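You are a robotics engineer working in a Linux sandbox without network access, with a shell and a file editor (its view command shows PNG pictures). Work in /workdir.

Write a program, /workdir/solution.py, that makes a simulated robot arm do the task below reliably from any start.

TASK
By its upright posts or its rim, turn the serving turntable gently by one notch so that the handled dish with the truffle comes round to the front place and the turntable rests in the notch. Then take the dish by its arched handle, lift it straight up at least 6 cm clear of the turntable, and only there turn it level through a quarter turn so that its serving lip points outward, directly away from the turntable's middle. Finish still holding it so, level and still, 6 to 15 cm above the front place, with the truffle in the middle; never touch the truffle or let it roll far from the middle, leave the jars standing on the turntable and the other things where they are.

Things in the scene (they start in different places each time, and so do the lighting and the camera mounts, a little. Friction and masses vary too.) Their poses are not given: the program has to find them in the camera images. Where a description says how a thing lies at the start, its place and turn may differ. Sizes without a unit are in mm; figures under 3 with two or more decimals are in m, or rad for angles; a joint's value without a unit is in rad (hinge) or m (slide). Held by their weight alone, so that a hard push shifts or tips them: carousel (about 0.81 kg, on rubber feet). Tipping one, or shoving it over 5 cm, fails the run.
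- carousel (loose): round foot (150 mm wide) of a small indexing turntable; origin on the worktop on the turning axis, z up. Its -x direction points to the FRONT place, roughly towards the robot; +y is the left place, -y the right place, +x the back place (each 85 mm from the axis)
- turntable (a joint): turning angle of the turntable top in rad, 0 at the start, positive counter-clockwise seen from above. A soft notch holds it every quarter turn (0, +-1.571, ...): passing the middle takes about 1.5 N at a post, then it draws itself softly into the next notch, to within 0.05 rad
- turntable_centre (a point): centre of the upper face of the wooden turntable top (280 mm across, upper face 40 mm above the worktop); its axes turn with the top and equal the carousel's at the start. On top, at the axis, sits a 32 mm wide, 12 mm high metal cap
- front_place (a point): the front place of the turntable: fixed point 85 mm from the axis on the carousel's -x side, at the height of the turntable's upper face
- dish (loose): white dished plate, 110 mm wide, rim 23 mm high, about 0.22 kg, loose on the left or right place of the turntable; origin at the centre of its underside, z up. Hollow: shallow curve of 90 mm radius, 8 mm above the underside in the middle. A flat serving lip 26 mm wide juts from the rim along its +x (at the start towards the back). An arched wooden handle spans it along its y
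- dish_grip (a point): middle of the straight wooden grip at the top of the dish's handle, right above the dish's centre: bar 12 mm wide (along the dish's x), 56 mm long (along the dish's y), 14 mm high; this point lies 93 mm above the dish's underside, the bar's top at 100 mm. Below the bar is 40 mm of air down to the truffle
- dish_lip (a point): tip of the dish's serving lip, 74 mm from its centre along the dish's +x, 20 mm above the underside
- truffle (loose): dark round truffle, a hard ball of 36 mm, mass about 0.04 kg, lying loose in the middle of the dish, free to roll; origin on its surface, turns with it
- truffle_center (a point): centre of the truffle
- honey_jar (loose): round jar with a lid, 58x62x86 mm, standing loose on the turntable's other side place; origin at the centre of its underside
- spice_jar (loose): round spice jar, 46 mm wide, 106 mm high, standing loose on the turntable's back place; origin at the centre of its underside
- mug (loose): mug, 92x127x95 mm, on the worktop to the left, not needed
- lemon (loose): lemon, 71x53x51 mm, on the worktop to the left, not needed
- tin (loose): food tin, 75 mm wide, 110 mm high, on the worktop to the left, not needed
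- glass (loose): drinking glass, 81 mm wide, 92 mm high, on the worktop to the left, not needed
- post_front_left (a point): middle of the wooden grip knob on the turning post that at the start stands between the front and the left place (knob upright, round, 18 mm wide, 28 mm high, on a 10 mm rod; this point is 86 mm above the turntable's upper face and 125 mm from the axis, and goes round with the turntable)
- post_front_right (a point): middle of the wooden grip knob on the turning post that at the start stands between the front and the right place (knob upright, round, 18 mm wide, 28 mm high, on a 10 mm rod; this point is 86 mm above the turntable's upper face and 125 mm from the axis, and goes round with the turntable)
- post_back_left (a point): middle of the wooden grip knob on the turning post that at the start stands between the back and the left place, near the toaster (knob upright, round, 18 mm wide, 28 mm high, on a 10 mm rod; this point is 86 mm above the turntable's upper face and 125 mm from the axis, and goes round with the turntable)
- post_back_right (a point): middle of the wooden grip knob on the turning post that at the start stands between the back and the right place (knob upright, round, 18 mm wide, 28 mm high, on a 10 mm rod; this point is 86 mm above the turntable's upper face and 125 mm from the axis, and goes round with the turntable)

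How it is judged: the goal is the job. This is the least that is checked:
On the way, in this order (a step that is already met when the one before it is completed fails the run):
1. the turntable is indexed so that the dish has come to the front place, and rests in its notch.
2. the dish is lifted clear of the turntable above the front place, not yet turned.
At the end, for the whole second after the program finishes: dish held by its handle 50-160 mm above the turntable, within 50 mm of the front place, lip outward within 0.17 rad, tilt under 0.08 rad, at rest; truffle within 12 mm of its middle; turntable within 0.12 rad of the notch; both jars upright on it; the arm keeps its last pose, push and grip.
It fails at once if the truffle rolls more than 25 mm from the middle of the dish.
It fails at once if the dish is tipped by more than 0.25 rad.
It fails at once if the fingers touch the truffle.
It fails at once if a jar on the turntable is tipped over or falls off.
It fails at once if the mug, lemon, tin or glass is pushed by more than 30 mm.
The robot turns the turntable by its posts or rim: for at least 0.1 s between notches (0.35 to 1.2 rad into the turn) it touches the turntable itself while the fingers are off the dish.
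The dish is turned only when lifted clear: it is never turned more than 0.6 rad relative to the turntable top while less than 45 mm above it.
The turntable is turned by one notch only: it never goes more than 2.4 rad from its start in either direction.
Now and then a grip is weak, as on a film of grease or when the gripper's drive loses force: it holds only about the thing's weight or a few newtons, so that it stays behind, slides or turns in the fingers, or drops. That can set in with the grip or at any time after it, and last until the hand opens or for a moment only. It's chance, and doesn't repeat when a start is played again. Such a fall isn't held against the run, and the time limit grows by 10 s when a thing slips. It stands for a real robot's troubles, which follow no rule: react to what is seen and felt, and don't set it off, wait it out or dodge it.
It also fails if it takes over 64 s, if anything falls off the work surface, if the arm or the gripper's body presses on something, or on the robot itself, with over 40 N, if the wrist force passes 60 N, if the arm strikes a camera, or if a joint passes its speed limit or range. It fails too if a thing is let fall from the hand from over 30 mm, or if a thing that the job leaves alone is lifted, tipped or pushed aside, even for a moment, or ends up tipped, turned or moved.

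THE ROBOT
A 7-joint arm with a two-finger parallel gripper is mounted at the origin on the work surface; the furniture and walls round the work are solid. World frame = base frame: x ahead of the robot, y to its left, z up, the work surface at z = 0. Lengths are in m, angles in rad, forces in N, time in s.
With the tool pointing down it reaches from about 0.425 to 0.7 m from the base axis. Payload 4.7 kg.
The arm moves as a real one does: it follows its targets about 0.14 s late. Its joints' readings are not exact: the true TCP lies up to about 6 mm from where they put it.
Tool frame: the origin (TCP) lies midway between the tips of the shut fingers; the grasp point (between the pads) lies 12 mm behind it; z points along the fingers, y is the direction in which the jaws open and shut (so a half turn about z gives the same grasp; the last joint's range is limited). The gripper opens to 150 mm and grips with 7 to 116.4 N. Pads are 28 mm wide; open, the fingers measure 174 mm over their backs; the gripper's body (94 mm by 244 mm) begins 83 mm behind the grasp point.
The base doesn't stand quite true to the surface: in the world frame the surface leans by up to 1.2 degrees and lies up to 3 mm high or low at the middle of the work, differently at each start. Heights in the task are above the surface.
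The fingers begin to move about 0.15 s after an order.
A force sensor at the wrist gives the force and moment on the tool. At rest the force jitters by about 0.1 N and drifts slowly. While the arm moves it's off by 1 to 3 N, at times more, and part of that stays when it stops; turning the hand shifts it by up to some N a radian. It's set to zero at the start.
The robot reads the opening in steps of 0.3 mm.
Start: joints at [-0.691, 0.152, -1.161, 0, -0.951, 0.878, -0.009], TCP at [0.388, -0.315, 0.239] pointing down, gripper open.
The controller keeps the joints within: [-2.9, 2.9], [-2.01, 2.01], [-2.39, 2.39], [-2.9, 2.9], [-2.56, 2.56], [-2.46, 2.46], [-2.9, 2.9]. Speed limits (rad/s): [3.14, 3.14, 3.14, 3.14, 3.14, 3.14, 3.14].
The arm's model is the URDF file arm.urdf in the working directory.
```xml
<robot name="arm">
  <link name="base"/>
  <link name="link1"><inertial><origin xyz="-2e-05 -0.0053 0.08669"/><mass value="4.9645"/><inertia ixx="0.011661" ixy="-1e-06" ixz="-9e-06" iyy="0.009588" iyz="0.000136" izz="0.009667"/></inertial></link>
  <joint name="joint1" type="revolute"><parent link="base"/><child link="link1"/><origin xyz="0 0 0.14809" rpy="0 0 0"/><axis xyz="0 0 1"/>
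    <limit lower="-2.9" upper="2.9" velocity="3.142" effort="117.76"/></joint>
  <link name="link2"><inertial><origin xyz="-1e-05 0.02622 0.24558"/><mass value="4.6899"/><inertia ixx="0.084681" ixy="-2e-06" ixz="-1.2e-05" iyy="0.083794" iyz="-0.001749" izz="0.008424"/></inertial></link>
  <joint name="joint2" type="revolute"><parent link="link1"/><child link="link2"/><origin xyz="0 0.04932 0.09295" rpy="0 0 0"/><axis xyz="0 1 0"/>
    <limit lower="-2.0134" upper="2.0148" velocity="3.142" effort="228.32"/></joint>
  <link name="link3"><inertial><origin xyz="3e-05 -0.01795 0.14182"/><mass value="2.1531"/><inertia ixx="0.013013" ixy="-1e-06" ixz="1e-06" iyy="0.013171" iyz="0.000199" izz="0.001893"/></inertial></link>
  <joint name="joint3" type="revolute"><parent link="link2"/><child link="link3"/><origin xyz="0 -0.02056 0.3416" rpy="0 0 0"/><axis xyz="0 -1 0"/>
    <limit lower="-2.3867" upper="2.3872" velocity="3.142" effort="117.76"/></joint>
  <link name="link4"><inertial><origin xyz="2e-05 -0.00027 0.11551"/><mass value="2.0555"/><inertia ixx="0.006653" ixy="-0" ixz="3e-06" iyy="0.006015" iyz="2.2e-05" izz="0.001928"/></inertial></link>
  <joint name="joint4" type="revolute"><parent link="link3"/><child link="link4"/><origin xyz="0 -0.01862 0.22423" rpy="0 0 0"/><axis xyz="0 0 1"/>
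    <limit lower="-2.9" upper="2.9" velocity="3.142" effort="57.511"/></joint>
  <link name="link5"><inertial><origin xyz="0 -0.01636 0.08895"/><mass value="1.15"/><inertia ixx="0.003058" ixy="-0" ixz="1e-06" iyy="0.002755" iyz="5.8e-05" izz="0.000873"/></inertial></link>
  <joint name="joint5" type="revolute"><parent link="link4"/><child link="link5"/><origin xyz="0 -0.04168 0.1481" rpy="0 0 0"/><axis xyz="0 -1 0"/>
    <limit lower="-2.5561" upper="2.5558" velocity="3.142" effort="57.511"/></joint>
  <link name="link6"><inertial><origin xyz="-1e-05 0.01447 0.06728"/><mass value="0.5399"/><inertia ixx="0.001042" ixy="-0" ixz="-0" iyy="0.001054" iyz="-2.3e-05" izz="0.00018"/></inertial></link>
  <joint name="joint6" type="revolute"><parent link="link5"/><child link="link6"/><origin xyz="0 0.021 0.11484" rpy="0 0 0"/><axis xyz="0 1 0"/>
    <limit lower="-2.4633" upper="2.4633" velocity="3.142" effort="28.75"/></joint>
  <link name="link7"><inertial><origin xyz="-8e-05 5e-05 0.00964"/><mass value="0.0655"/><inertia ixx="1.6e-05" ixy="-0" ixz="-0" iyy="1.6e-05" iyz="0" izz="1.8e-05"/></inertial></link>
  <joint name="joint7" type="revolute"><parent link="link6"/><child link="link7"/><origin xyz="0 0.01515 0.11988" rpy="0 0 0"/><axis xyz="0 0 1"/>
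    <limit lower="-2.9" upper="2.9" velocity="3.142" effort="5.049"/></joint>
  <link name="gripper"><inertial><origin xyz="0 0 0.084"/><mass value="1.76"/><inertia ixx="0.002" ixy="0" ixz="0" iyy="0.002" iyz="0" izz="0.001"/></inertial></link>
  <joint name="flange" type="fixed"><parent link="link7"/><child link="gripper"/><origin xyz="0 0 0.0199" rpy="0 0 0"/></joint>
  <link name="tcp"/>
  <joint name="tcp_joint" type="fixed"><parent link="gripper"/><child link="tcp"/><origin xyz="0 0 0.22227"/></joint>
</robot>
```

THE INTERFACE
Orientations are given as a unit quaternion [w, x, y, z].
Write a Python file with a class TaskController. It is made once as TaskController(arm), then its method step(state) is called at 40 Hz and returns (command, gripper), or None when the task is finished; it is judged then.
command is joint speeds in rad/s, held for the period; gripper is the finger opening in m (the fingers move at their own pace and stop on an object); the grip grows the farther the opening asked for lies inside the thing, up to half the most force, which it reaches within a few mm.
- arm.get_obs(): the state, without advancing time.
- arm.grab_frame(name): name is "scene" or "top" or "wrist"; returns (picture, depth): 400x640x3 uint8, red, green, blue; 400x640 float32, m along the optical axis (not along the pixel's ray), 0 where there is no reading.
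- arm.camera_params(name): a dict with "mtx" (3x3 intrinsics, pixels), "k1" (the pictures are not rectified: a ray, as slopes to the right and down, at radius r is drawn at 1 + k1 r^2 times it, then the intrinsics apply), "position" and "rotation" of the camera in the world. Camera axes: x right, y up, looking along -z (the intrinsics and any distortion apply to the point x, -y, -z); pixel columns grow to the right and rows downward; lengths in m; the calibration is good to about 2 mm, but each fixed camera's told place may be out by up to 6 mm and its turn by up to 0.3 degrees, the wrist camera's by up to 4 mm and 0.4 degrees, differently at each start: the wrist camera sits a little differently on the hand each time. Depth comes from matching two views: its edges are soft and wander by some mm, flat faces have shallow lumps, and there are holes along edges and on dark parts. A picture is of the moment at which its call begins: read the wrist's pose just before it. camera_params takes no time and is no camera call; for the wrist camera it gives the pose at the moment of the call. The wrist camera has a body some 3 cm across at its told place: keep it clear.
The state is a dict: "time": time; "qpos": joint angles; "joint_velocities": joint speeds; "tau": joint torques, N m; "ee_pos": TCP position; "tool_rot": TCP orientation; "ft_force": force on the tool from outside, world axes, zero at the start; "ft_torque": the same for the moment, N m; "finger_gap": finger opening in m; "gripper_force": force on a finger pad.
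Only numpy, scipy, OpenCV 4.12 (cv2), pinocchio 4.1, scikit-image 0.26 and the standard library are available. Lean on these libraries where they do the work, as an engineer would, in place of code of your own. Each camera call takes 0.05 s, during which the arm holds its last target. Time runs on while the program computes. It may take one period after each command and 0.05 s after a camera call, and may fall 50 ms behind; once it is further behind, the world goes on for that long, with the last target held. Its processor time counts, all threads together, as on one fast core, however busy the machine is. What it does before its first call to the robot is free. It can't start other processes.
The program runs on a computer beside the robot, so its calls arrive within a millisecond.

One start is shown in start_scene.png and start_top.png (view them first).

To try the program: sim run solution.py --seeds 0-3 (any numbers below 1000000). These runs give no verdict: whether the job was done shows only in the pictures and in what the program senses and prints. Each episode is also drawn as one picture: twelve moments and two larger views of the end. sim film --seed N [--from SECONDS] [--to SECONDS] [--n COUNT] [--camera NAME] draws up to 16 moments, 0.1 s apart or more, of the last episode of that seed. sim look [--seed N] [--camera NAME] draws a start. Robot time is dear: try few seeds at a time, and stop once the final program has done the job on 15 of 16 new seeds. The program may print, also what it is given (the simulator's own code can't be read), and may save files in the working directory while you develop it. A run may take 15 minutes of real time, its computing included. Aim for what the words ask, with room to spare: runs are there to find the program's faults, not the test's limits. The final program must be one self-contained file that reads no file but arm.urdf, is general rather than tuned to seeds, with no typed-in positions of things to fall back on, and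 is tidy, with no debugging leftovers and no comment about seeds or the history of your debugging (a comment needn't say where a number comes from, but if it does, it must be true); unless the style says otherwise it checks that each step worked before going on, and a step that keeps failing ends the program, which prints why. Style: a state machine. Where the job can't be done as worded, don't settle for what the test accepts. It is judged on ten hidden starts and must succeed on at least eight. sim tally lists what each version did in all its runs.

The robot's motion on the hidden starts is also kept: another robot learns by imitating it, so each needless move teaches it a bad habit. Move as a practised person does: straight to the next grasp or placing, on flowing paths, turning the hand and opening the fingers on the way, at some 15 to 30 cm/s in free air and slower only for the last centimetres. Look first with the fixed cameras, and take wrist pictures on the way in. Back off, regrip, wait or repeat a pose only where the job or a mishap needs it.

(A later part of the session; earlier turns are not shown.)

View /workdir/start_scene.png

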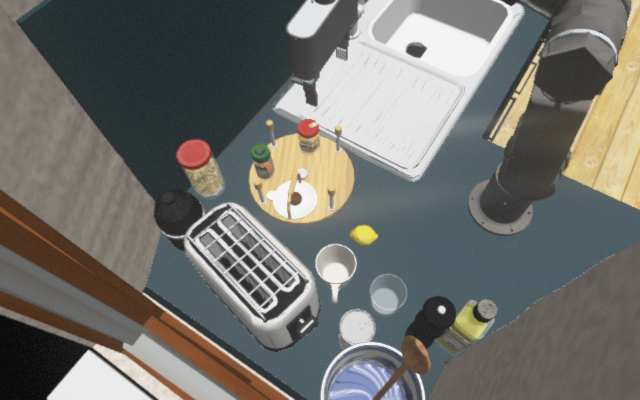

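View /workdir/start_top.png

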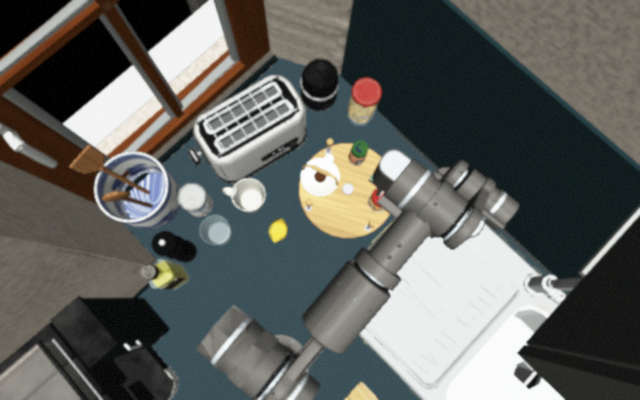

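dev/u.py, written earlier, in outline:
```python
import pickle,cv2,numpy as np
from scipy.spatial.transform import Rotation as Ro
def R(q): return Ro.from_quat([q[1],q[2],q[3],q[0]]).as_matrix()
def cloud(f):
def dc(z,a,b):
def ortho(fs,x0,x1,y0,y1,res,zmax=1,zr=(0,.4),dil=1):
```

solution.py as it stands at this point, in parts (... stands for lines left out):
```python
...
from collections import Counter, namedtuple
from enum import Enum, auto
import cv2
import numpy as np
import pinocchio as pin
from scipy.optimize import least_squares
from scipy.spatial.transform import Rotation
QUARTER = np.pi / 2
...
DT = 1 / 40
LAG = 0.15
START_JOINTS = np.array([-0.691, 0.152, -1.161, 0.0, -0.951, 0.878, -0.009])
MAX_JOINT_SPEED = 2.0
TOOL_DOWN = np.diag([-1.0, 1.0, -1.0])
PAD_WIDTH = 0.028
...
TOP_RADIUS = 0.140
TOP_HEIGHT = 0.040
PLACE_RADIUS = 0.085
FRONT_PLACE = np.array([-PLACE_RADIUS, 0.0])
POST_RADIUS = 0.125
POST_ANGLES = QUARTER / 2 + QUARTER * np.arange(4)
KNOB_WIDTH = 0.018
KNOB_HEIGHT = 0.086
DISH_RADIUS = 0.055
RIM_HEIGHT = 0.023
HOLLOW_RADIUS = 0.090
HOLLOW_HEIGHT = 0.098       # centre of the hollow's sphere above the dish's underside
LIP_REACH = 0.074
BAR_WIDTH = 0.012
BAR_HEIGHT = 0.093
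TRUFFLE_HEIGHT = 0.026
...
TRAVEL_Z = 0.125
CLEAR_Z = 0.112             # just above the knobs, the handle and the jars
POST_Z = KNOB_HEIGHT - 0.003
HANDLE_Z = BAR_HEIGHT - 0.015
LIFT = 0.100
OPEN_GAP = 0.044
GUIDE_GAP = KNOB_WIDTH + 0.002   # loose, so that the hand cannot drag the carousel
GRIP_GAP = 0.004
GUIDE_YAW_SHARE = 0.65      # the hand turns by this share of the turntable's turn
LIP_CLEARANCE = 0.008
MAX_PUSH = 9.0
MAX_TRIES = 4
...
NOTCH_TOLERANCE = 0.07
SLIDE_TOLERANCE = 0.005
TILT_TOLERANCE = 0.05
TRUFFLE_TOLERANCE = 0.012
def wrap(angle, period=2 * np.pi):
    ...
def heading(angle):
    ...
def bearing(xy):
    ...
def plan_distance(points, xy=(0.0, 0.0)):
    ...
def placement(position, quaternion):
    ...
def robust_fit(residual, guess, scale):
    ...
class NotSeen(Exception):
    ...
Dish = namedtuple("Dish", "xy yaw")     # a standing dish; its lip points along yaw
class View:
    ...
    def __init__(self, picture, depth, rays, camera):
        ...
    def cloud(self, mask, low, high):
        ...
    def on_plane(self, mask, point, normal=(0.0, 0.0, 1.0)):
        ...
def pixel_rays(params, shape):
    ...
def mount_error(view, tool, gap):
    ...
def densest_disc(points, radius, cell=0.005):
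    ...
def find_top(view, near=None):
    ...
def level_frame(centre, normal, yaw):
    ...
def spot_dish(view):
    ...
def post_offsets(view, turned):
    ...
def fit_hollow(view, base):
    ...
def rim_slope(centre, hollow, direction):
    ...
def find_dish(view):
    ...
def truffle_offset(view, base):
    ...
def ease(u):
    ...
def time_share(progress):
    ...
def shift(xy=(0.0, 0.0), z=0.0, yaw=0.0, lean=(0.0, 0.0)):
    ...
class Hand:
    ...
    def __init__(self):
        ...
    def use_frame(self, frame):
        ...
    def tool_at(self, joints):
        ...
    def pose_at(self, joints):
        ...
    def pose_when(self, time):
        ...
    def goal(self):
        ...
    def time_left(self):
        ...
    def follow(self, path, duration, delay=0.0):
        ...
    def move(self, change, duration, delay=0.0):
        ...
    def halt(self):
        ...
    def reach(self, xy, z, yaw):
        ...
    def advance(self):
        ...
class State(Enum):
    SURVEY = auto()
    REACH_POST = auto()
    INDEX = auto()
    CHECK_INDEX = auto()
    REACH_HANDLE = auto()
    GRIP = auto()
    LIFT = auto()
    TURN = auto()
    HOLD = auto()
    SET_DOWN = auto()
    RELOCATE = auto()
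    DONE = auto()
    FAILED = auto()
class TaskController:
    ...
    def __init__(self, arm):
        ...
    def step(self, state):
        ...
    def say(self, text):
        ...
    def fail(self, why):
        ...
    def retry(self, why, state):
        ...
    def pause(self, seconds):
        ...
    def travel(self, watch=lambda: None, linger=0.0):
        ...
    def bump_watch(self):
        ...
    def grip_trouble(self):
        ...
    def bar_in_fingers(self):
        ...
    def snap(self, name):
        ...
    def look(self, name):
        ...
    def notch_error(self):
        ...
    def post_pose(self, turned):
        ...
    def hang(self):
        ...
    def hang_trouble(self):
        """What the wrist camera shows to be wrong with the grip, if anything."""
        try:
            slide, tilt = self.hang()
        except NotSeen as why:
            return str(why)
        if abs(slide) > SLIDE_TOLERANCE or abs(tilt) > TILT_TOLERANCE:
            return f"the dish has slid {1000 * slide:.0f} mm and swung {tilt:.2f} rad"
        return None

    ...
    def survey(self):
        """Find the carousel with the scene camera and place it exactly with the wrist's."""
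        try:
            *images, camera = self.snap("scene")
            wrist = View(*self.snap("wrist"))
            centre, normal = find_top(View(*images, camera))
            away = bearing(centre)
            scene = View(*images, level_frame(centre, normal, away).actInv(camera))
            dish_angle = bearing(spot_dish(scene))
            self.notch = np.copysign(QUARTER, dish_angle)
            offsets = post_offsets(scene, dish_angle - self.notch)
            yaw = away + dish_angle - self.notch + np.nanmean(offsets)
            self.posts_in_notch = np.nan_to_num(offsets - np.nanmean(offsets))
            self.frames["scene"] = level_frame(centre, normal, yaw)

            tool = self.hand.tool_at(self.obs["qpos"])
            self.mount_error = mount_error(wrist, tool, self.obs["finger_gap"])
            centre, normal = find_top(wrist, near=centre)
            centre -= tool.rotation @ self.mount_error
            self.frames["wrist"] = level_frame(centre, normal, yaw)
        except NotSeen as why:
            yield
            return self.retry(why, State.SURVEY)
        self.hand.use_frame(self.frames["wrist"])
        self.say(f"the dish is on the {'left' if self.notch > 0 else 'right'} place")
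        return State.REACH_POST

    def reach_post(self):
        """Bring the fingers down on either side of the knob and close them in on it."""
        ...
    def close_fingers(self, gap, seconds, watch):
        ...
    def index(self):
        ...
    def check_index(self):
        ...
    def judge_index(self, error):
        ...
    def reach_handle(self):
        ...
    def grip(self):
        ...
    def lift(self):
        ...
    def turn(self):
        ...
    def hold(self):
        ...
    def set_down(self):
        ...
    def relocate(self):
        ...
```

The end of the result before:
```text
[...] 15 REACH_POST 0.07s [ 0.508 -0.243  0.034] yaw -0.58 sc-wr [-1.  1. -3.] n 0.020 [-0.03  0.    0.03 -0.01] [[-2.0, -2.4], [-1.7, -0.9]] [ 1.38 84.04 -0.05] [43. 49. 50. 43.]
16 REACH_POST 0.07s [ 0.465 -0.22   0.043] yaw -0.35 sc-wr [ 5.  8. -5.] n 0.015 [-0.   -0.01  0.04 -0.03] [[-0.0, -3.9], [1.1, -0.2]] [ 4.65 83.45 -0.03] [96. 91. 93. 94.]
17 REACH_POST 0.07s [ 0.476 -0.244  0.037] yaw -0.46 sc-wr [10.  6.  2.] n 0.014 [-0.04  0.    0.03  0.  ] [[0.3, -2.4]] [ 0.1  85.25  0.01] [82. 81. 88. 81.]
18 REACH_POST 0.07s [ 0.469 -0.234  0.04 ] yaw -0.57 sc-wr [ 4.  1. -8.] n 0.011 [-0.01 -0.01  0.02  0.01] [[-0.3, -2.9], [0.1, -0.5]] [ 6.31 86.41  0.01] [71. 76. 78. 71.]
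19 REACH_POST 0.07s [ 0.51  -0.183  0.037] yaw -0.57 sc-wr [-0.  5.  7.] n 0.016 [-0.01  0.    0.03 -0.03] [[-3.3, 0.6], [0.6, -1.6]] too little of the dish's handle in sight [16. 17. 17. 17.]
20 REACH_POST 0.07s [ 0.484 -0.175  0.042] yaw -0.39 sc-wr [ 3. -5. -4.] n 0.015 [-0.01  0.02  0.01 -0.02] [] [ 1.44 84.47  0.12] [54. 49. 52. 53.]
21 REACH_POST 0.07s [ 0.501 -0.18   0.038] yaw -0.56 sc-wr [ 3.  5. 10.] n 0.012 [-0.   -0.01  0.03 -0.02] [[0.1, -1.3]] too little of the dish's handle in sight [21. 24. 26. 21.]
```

```bash
cd /workdir; python - <<'E'
s=open('solution.py').read()
a=s.index("            centre, normal = find_top(View(*images, camera))");b=s.index("        except NotSeen as why:\n            yield\n")
s=s[:a]+'''            tool = self.hand.tool_at(self.obs["qpos"])
            self.mount_error = mount_error(wrist, tool, self.obs["finger_gap"])
            rough, _ = find_top(View(*images, camera))
            centre, normal = find_top(wrist, near=rough)
            scene = View(*images, level_frame(rough, normal, bearing(rough)).actInv(camera))
            dish_angle = bearing(spot_dish(scene))
            self.notch = np.copysign(QUARTER, dish_angle)
            offsets = post_offsets(scene, dish_angle - self.notch)
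'''+s[b:]
s=s.replace('''        self.hand.use_frame(self.frames["wrist"])
''','''        yaw = bearing(rough) + dish_angle - self.notch + np.nanmean(offsets)
        self.posts_in_notch = np.nan_to_num(offsets - np.nanmean(offsets))
        self.frames["scene"] = level_frame(rough, normal, yaw)
        self.frames["wrist"] = level_frame(centre - tool.rotation @ self.mount_error, normal, yaw)
        self.hand.use_frame(self.frames["wrist"])
''')
open('solution.py','w').write(s)
E
cat > dev/tail.py <<'E'

import pickle
class _Arm:
    def __init__(s,a): s.a=a;s.fr=[];s.get_obs=a.get_obs;s.camera_params=a.camera_params
    def grab_frame(s,n):
        o=s.a.get_obs();p=s.a.camera_params(n);f=s.a.grab_frame(n);s.fr.append((n,s.c.state.name,o,(p,)+tuple(f)));return f
_Base=TaskController
class TaskController(_Base):
    def __init__(s,arm):
        super().__init__(_Arm(arm));s.arm.c=s;s.log=[]
    def hang(s):
        r=super().hang();s.say('hang %s'%np.round(r,4));return r
    def step(s,st):
        r=super().step(st)
        s.log.append((st,s.state.name,s.hand.pose_when(s.hand.clock),s.hand.pose_at(st['qpos']),s.gap))
        if r is None:
            s.snap('scene');s.snap('top');s.snap('wrist')
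            n='dev/log_%d.pkl'%(abs(s.arm.camera_params('scene')['position'][0])*1e7);print(n)
            pickle.dump((s.log,s.arm.fr,{k:v.homogeneous for k,v in s.frames.items()},s.mount_error),open(n,'wb'))
        return r
E
cat > dev/go.sh <<'E'
cd /workdir; cat solution.py dev/tail.py $2 > dev/logged.py; sim run dev/logged.py --seeds $1 > dev/o.txt; grep -v 'dev/log_\|drawn' dev/o.txt; grep drawn dev/o.txt | tail -1
awk '/^seed [0-9]+:/{s=$2+0} /dev\/log_/{print "mv " $1 " dev/r" s ".pkl"}' dev/o.txt | sh
E
cat > dev/pl.py <<'E'
import sys;from u import *
log,fr,F,me=pickle.load(open(f'/workdir/dev/r{sys.argv[1]}.pkl','rb'))
if len(sys.argv)>2: log=[l for l in log if float(sys.argv[2])<=l[0]['time']<=float(sys.argv[3])]
g=lambda k:np.array([l[0][k] for l in log]);t=g('time');T=np.array([l[2] for l in log]);A=np.array([l[3] for l in log])
Td=np.array([np.interp(t-.16,t,T[:,k]) for k in range(6)]).T
print([(round(log[i][0]['time'],2),log[i][1]) for i in range(len(log)) if i==0 or log[i][1]!=log[i-1][1]])
print('gaps',[(round(a,2),round(b,3)) for a,b in zip(t.tolist(),np.diff(t).tolist()) if b>.03])
plot(t,[('pos',A[:,:3]),('speed',np.linalg.norm(np.gradient(A[:,:3],t,axis=0),axis=1)),('err mm',1e3*(A-Td)[:,:3]),('lean',A[:,4:]),('F',g('ft_force')),('T',g('ft_torque')),('gap',np.minimum(np.c_[g('finger_gap'),[l[4] for l in log]],.05)),('gf',g('gripper_force'))],'/workdir/dev/a.png',h=160)
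im=[]
for n,s,o,f in fr:
    a=f[1][...,::-1].copy()
    if n=='scene': a=cv2.resize(a[70:245,170:450],(640,400),interpolation=cv2.INTER_CUBIC)
    cv2.putText(a,'%s %.2f'%(s,o['time']),(5,390),0,.7,(0,255,255),2);im.append(cv2.resize(a,(480,300)))
im+=[im[0]*0]*(-len(im)%4)
cv2.imwrite('/workdir/dev/b.png',np.vstack([np.hstack(im[i:i+4]) for i in range(0,len(im),4)]))
E
sh dev/go.sh 3-4; python dev/pl.py 3
```

View /workdir/dev/a.png

View /workdir/dev/b.png

```text
seed 3: ran (11.7 s)
  peaks (forces smoothed over 0.04 s; joint_speed as a share of its limit): {'wrist_N': 4.64, 'joint_speed': 0.49}
  printed:
     0.05 s SURVEY: the dish is on the right place
     4.35 s CHECK_INDEX: the dish is at the front, the turntable -0.002 rad from its notch
     7.80 s LIFT: hang [ 0.0002 -0.0007]
    10.15 s HOLD: hang [ 0.0001 -0.0041]
    10.20 s HOLD: done: dish 100 mm up, truffle 7 mm off centre
seed 4: ran (11.82 s)
  peaks (forces smoothed over 0.04 s; joint_speed as a share of its limit): {'wrist_N': 4.17, 'joint_speed': 0.49}
  printed:
     0.05 s SURVEY: the dish is on the left place
     4.47 s CHECK_INDEX: the dish is at the front, the turntable +0.009 rad from its notch
     7.92 s LIFT: hang [ 0.0004 -0.001 ]
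    10.28 s HOLD: hang [-0.0002 -0.    ]
    10.32 s HOLD: done: dish 102 mm up, truffle 4 mm off centre
2 run
seed 4 drawn, picture: /workdir/pics/film_25_4.png
[(0.0, 'REACH_POST'), (1.55, 'INDEX'), (4.1, 'CHECK_INDEX'), (4.3, 'REACH_HANDLE'), (5.65, 'GRIP'), (6.5, 'LIFT'), (7.8, 'TURN'), (9.8, 'HOLD'), (10.15, 'DONE')]
gaps [(0.0, 0.125), (4.3, 0.125), (7.8, 0.075)]
```

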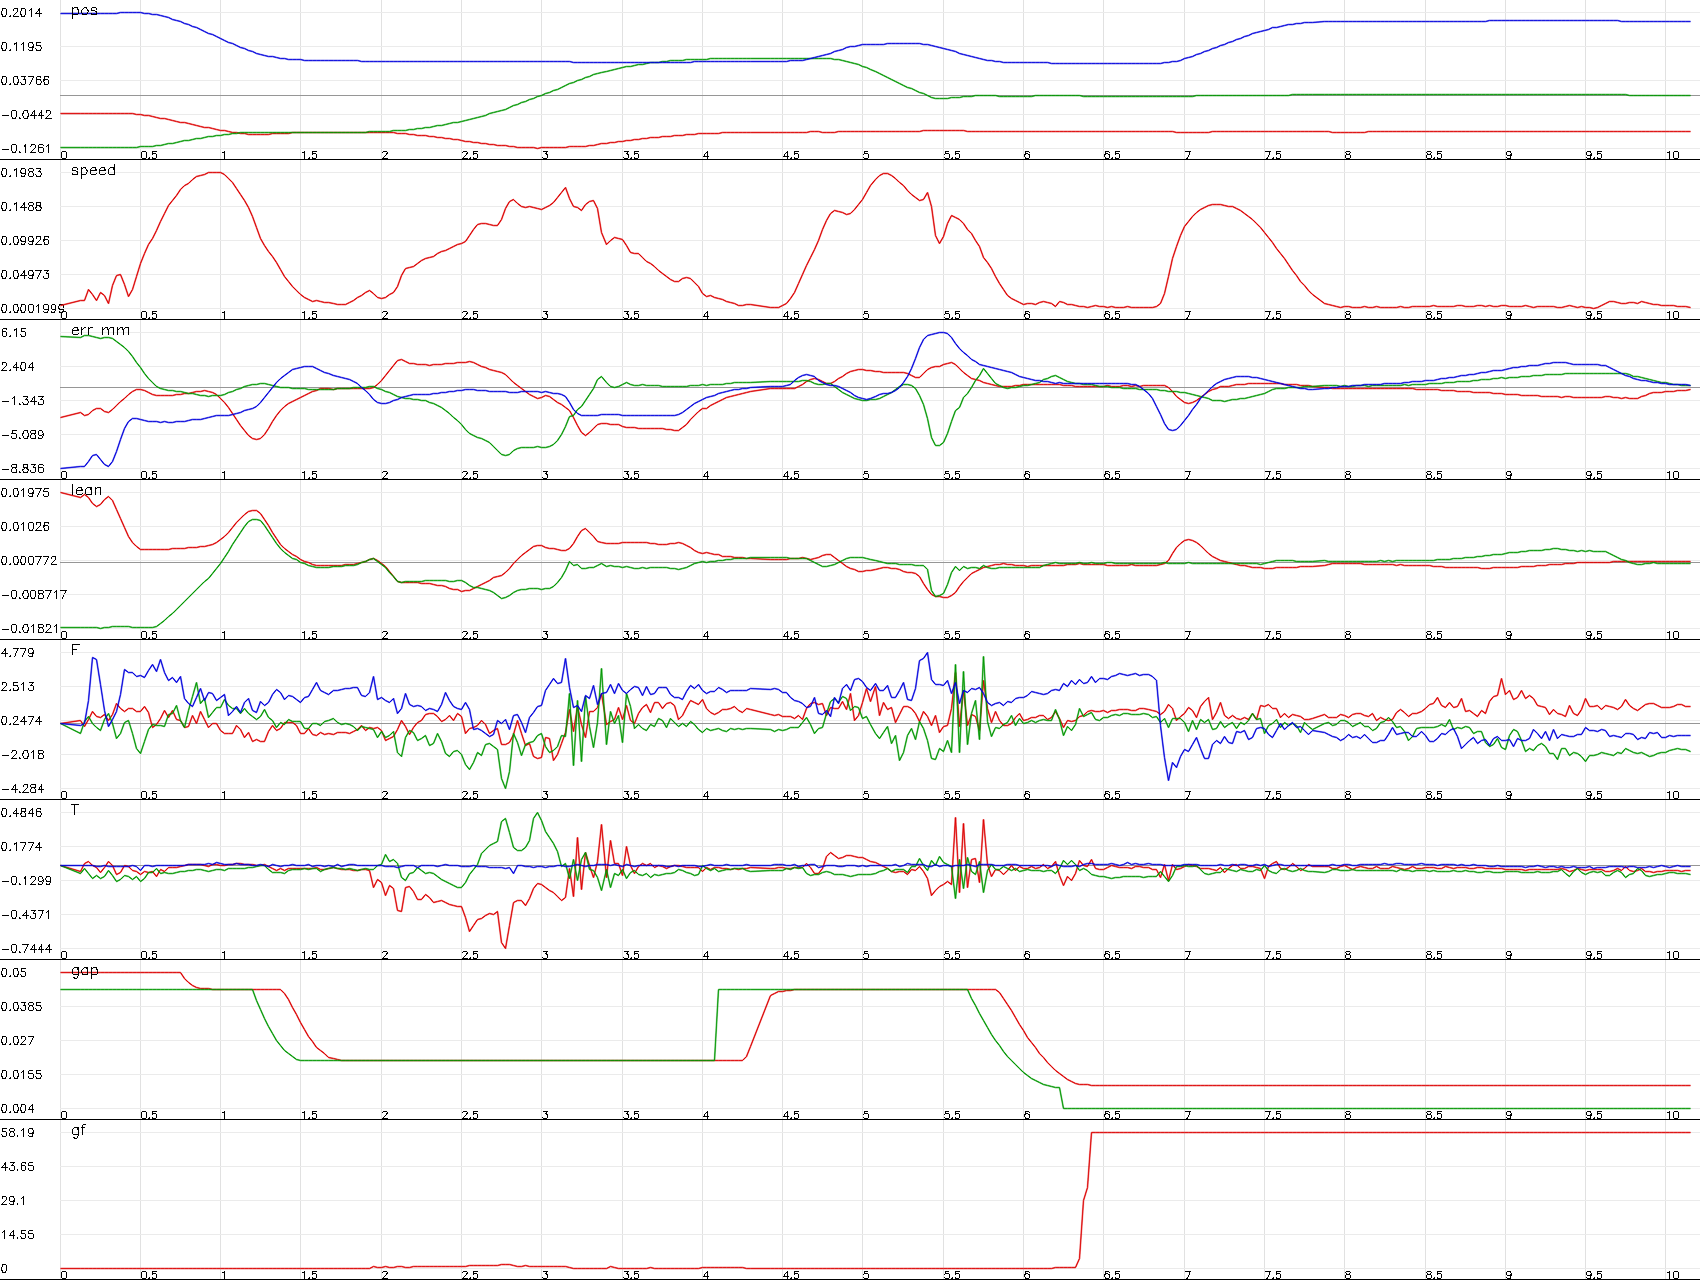

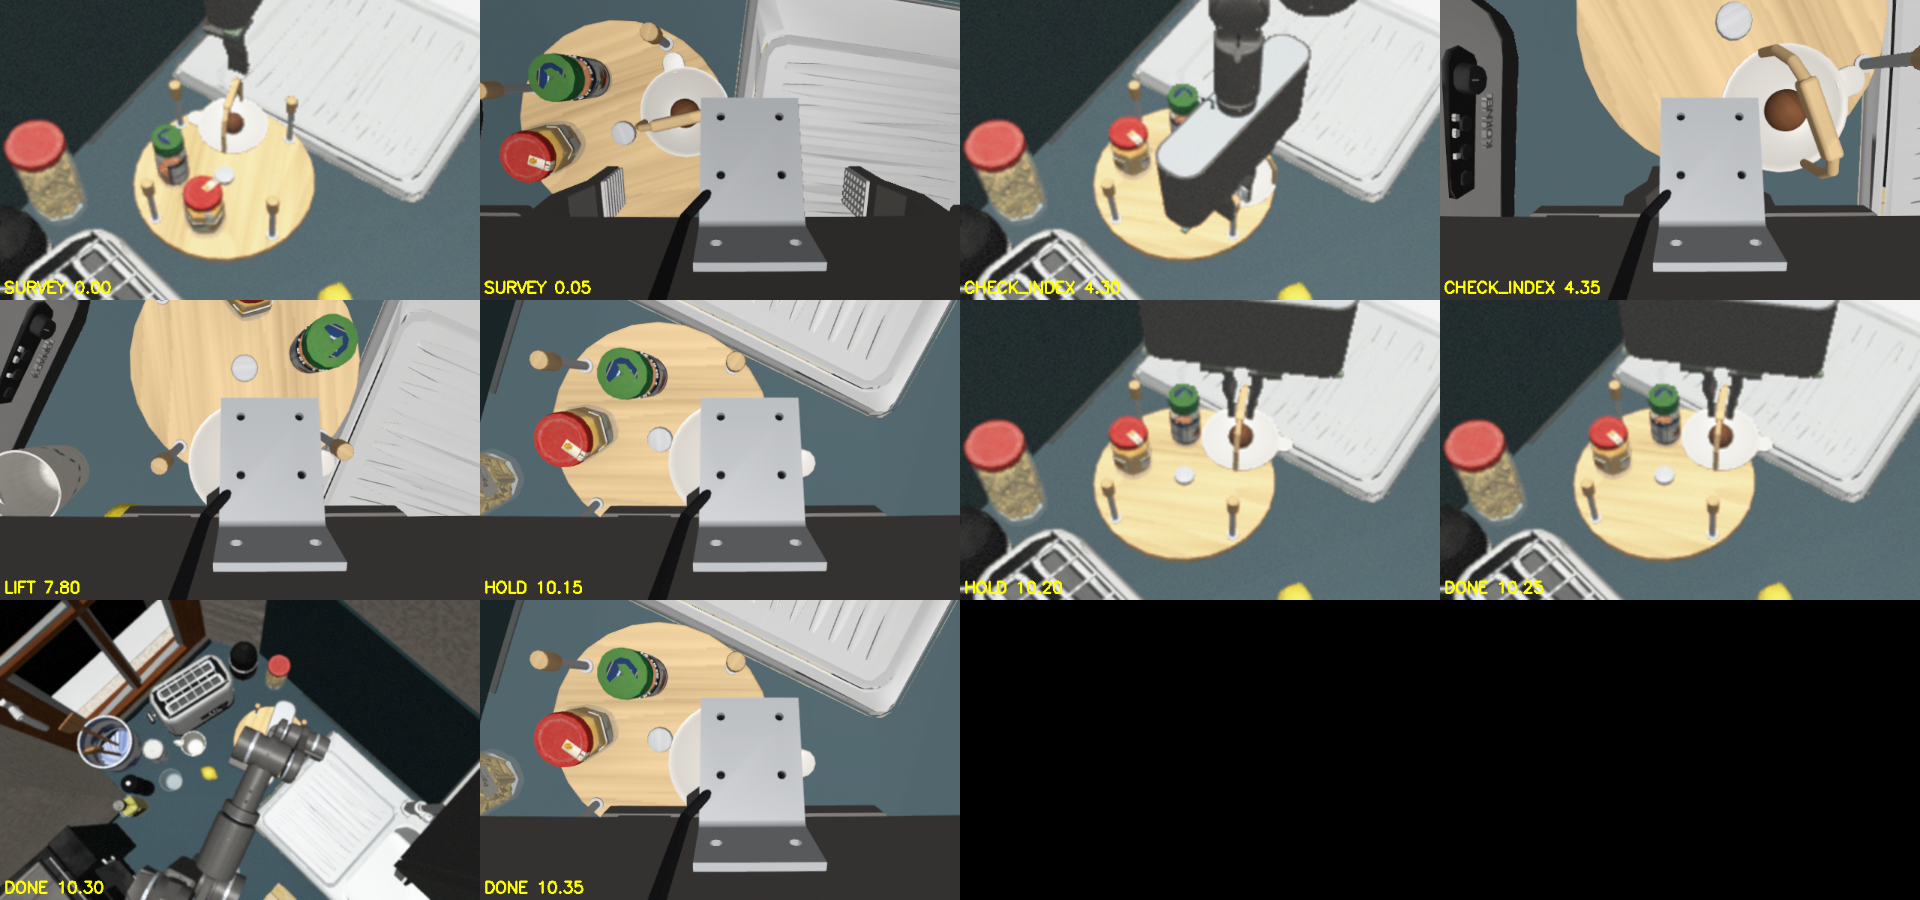

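View /workdir/pics/film_25_4.png

```bash
cd /workdir; sim film --seed 4 --from 2.4 --to 4.8 --n 16 --camera wrist; cp "$(ls -t pics/*.png | head -1)" dev/c.png; sim tally
```

View /workdir/dev/c.png

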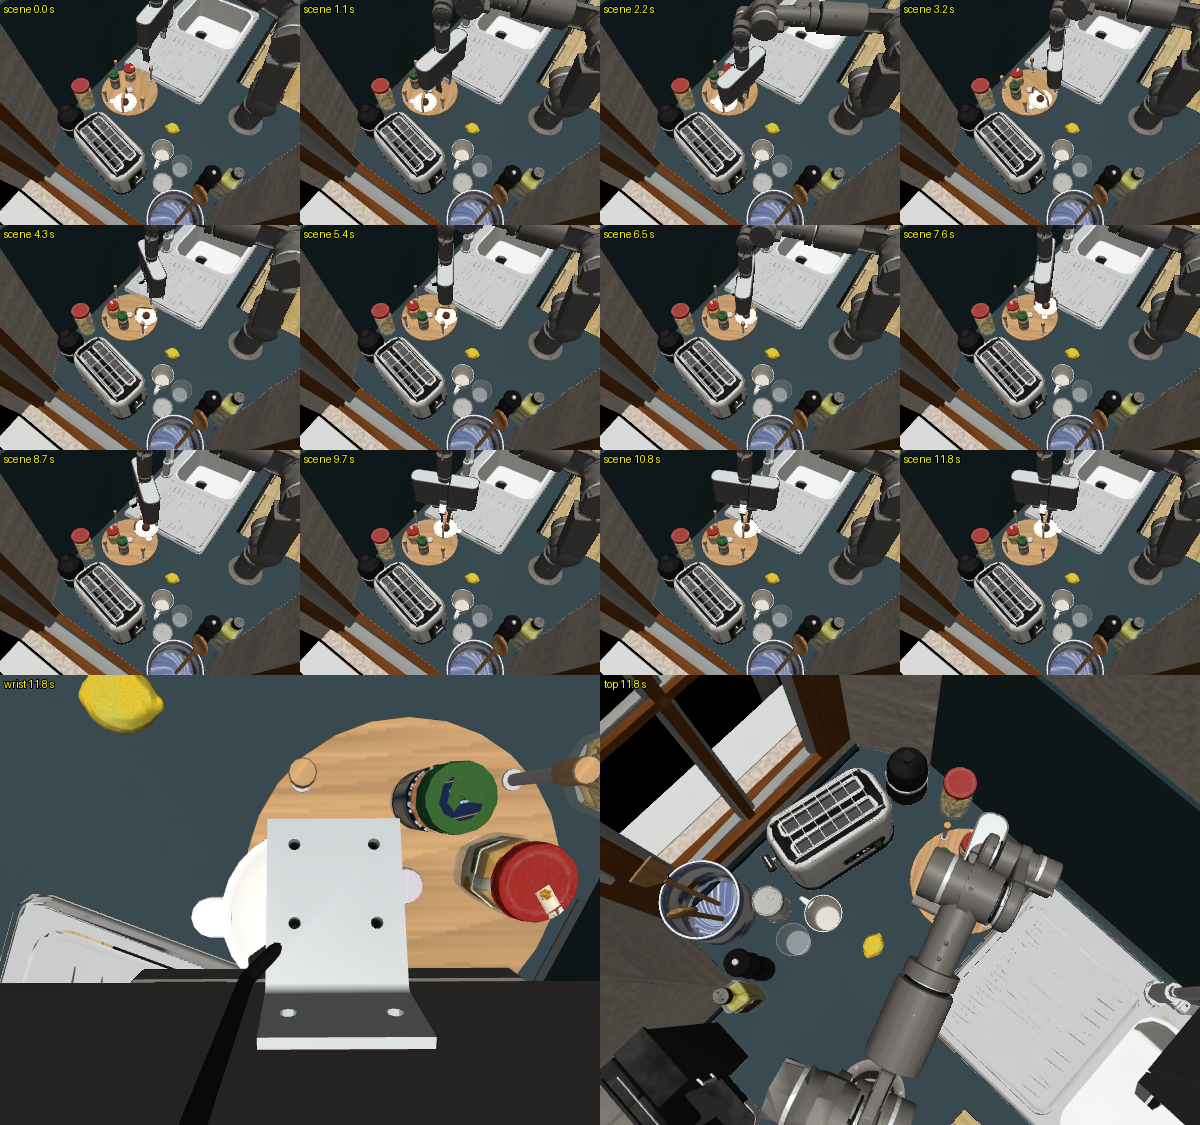

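```text
picture: /workdir/pics/part_0_4.png
version 1, dev/cap.py: 6 runs, on seeds 0-5; peak wrist force 4 N, highest fall 0 mm, largest shift of a thing to be left alone 0 mm
version 2, dev/probe.py: 1 runs, on seeds 0; peak wrist force 6 N, highest fall 0 mm, largest shift of a thing to be left alone 0 mm
version 3, dev/cap.py: 16 runs, on seeds 6-21; peak wrist force 4 N, highest fall 0 mm, largest shift of a thing to be left alone 0 mm
version 4, dev/logged.py: 2 runs, on seeds 3-4; peak wrist force 5 N, highest fall 0 mm, largest shift of a thing to be left alone 0 mm
The program as it stands hasn't run.
```

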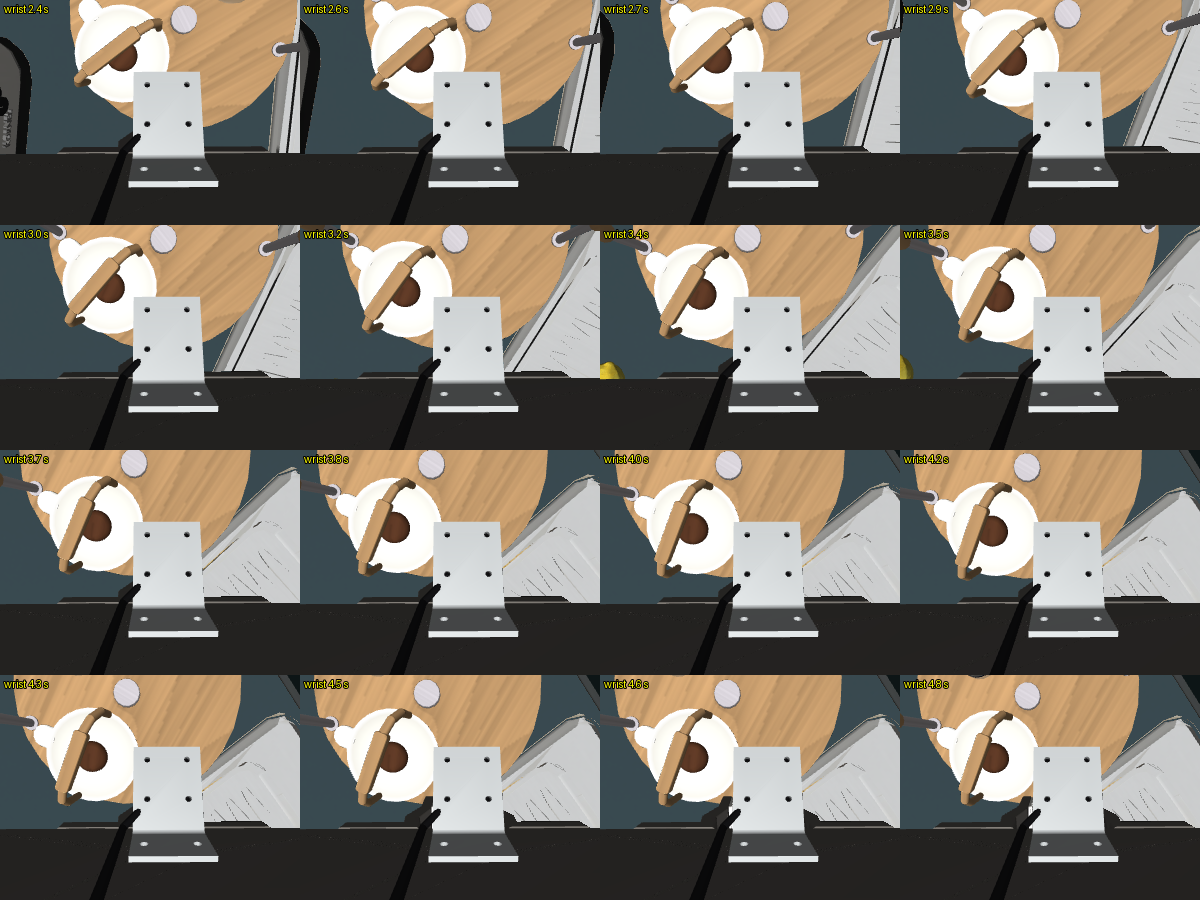

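```bash
cd /workdir; sh dev/go.sh 2,7,10,11,12,18,19,21
```

```text
seed 2: ran (11.6 s)
  peaks (forces smoothed over 0.04 s; joint_speed as a share of its limit): {'wrist_N': 4.92, 'joint_speed': 0.49}
  printed:
     0.05 s SURVEY: the dish is on the right place
     4.25 s CHECK_INDEX: the dish is at the front, the turntable +0.009 rad from its notch
     7.70 s LIFT: hang [0.0005 0.0039]
    10.05 s HOLD: hang [0.0004 0.0027]
    10.10 s HOLD: done: dish 102 mm up, truffle 7 mm off centre
seed 7: ran (11.75 s)
  peaks (forces smoothed over 0.04 s; joint_speed as a share of its limit): {'wrist_N': 4.57, 'joint_speed': 0.52}
  printed:
     0.05 s SURVEY: the dish is on the right place
     4.25 s CHECK_INDEX: the dish is at the front, the turntable +0.024 rad from its notch
     7.75 s LIFT: hang [-0.0006 -0.001 ]
    10.20 s HOLD: hang [0.     0.0021]
    10.25 s HOLD: done: dish 101 mm up, truffle 6 mm off centre
seed 10: ran (11.72 s)
  peaks (forces smoothed over 0.04 s; joint_speed as a share of its limit): {'wrist_N': 5.1, 'joint_speed': 0.52}
  printed:
     0.05 s SURVEY: the dish is on the right place
     4.22 s CHECK_INDEX: the dish is at the front, the turntable -0.004 rad from its notch
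     7.72 s LIFT: hang [-0.0007  0.0001]
    10.18 s HOLD: hang [-0.0006 -0.0001]
    10.22 s HOLD: done: dish 101 mm up, truffle 5 mm off centre
seed 11: ran (12.02 s)
  peaks (forces smoothed over 0.04 s; joint_speed as a share of its limit): {'wrist_N': 4.16, 'joint_speed': 0.52}
  printed:
     0.05 s SURVEY: the dish is on the left place
     4.53 s CHECK_INDEX: the dish is at the front, the turntable +0.011 rad from its notch
     8.03 s LIFT: hang [0.     0.0012]
    10.47 s HOLD: hang [0.0002 0.0016]
    10.53 s HOLD: done: dish 101 mm up, truffle 7 mm off centre
seed 12: ran (11.85 s)
  peaks (forces smoothed over 0.04 s; joint_speed as a share of its limit): {'wrist_N': 6.06, 'joint_speed': 0.5}
  printed:
     0.05 s SURVEY: the dish is on the left place
     4.47 s CHECK_INDEX: the dish is at the front, the turntable -0.003 rad from its notch
     7.92 s LIFT: hang [ 0.0003 -0.003 ]
    10.30 s HOLD: hang [ 0.0002 -0.0036]
    10.35 s HOLD: done: dish 101 mm up, truffle 8 mm off centre
seed 18: ran (11.9 s)
  peaks (forces smoothed over 0.04 s; joint_speed as a share of its limit): {'wrist_N': 5.32, 'joint_speed': 0.5}
  printed:
     0.05 s SURVEY: the dish is on the left place
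     4.47 s CHECK_INDEX: the dish is at the front, the turntable -0.012 rad from its notch
     7.95 s LIFT: hang [-0.0003  0.0028]
    10.35 s HOLD: hang [-0.0008  0.0016]
    10.40 s HOLD: done: dish 101 mm up, truffle 8 mm off centre
seed 19: ran (12.07 s)
  peaks (forces smoothed over 0.04 s; joint_speed as a share of its limit): {'wrist_N': 5.58, 'joint_speed': 0.51}
  printed:
     0.05 s SURVEY: the dish is on the left place
     4.67 s CHECK_INDEX: the dish is at the front, the turntable +0.008 rad from its notch
     8.12 s LIFT: hang [-0.0009  0.0016]
    10.53 s HOLD: hang [-0.0005  0.0003]
    10.57 s HOLD: done: dish 101 mm up, truffle 8 mm off centre
seed 21: ran (12.2 s)
  peaks (forces smoothed over 0.04 s; joint_speed as a share of its limit): {'wrist_N': 5.69, 'joint_speed': 0.52}
  printed:
     0.05 s SURVEY: the dish is on the left place
     4.67 s CHECK_INDEX: the dish is at the front, the turntable +0.008 rad from its notch
     8.18 s LIFT: hang [-0.0018  0.0024]
    10.65 s HOLD: hang [-0.0014 -0.0003]
    10.70 s HOLD: done: dish 100 mm up, truffle 6 mm off centre
8 run
seed 21 drawn, picture: /workdir/pics/film_33_21.png
```

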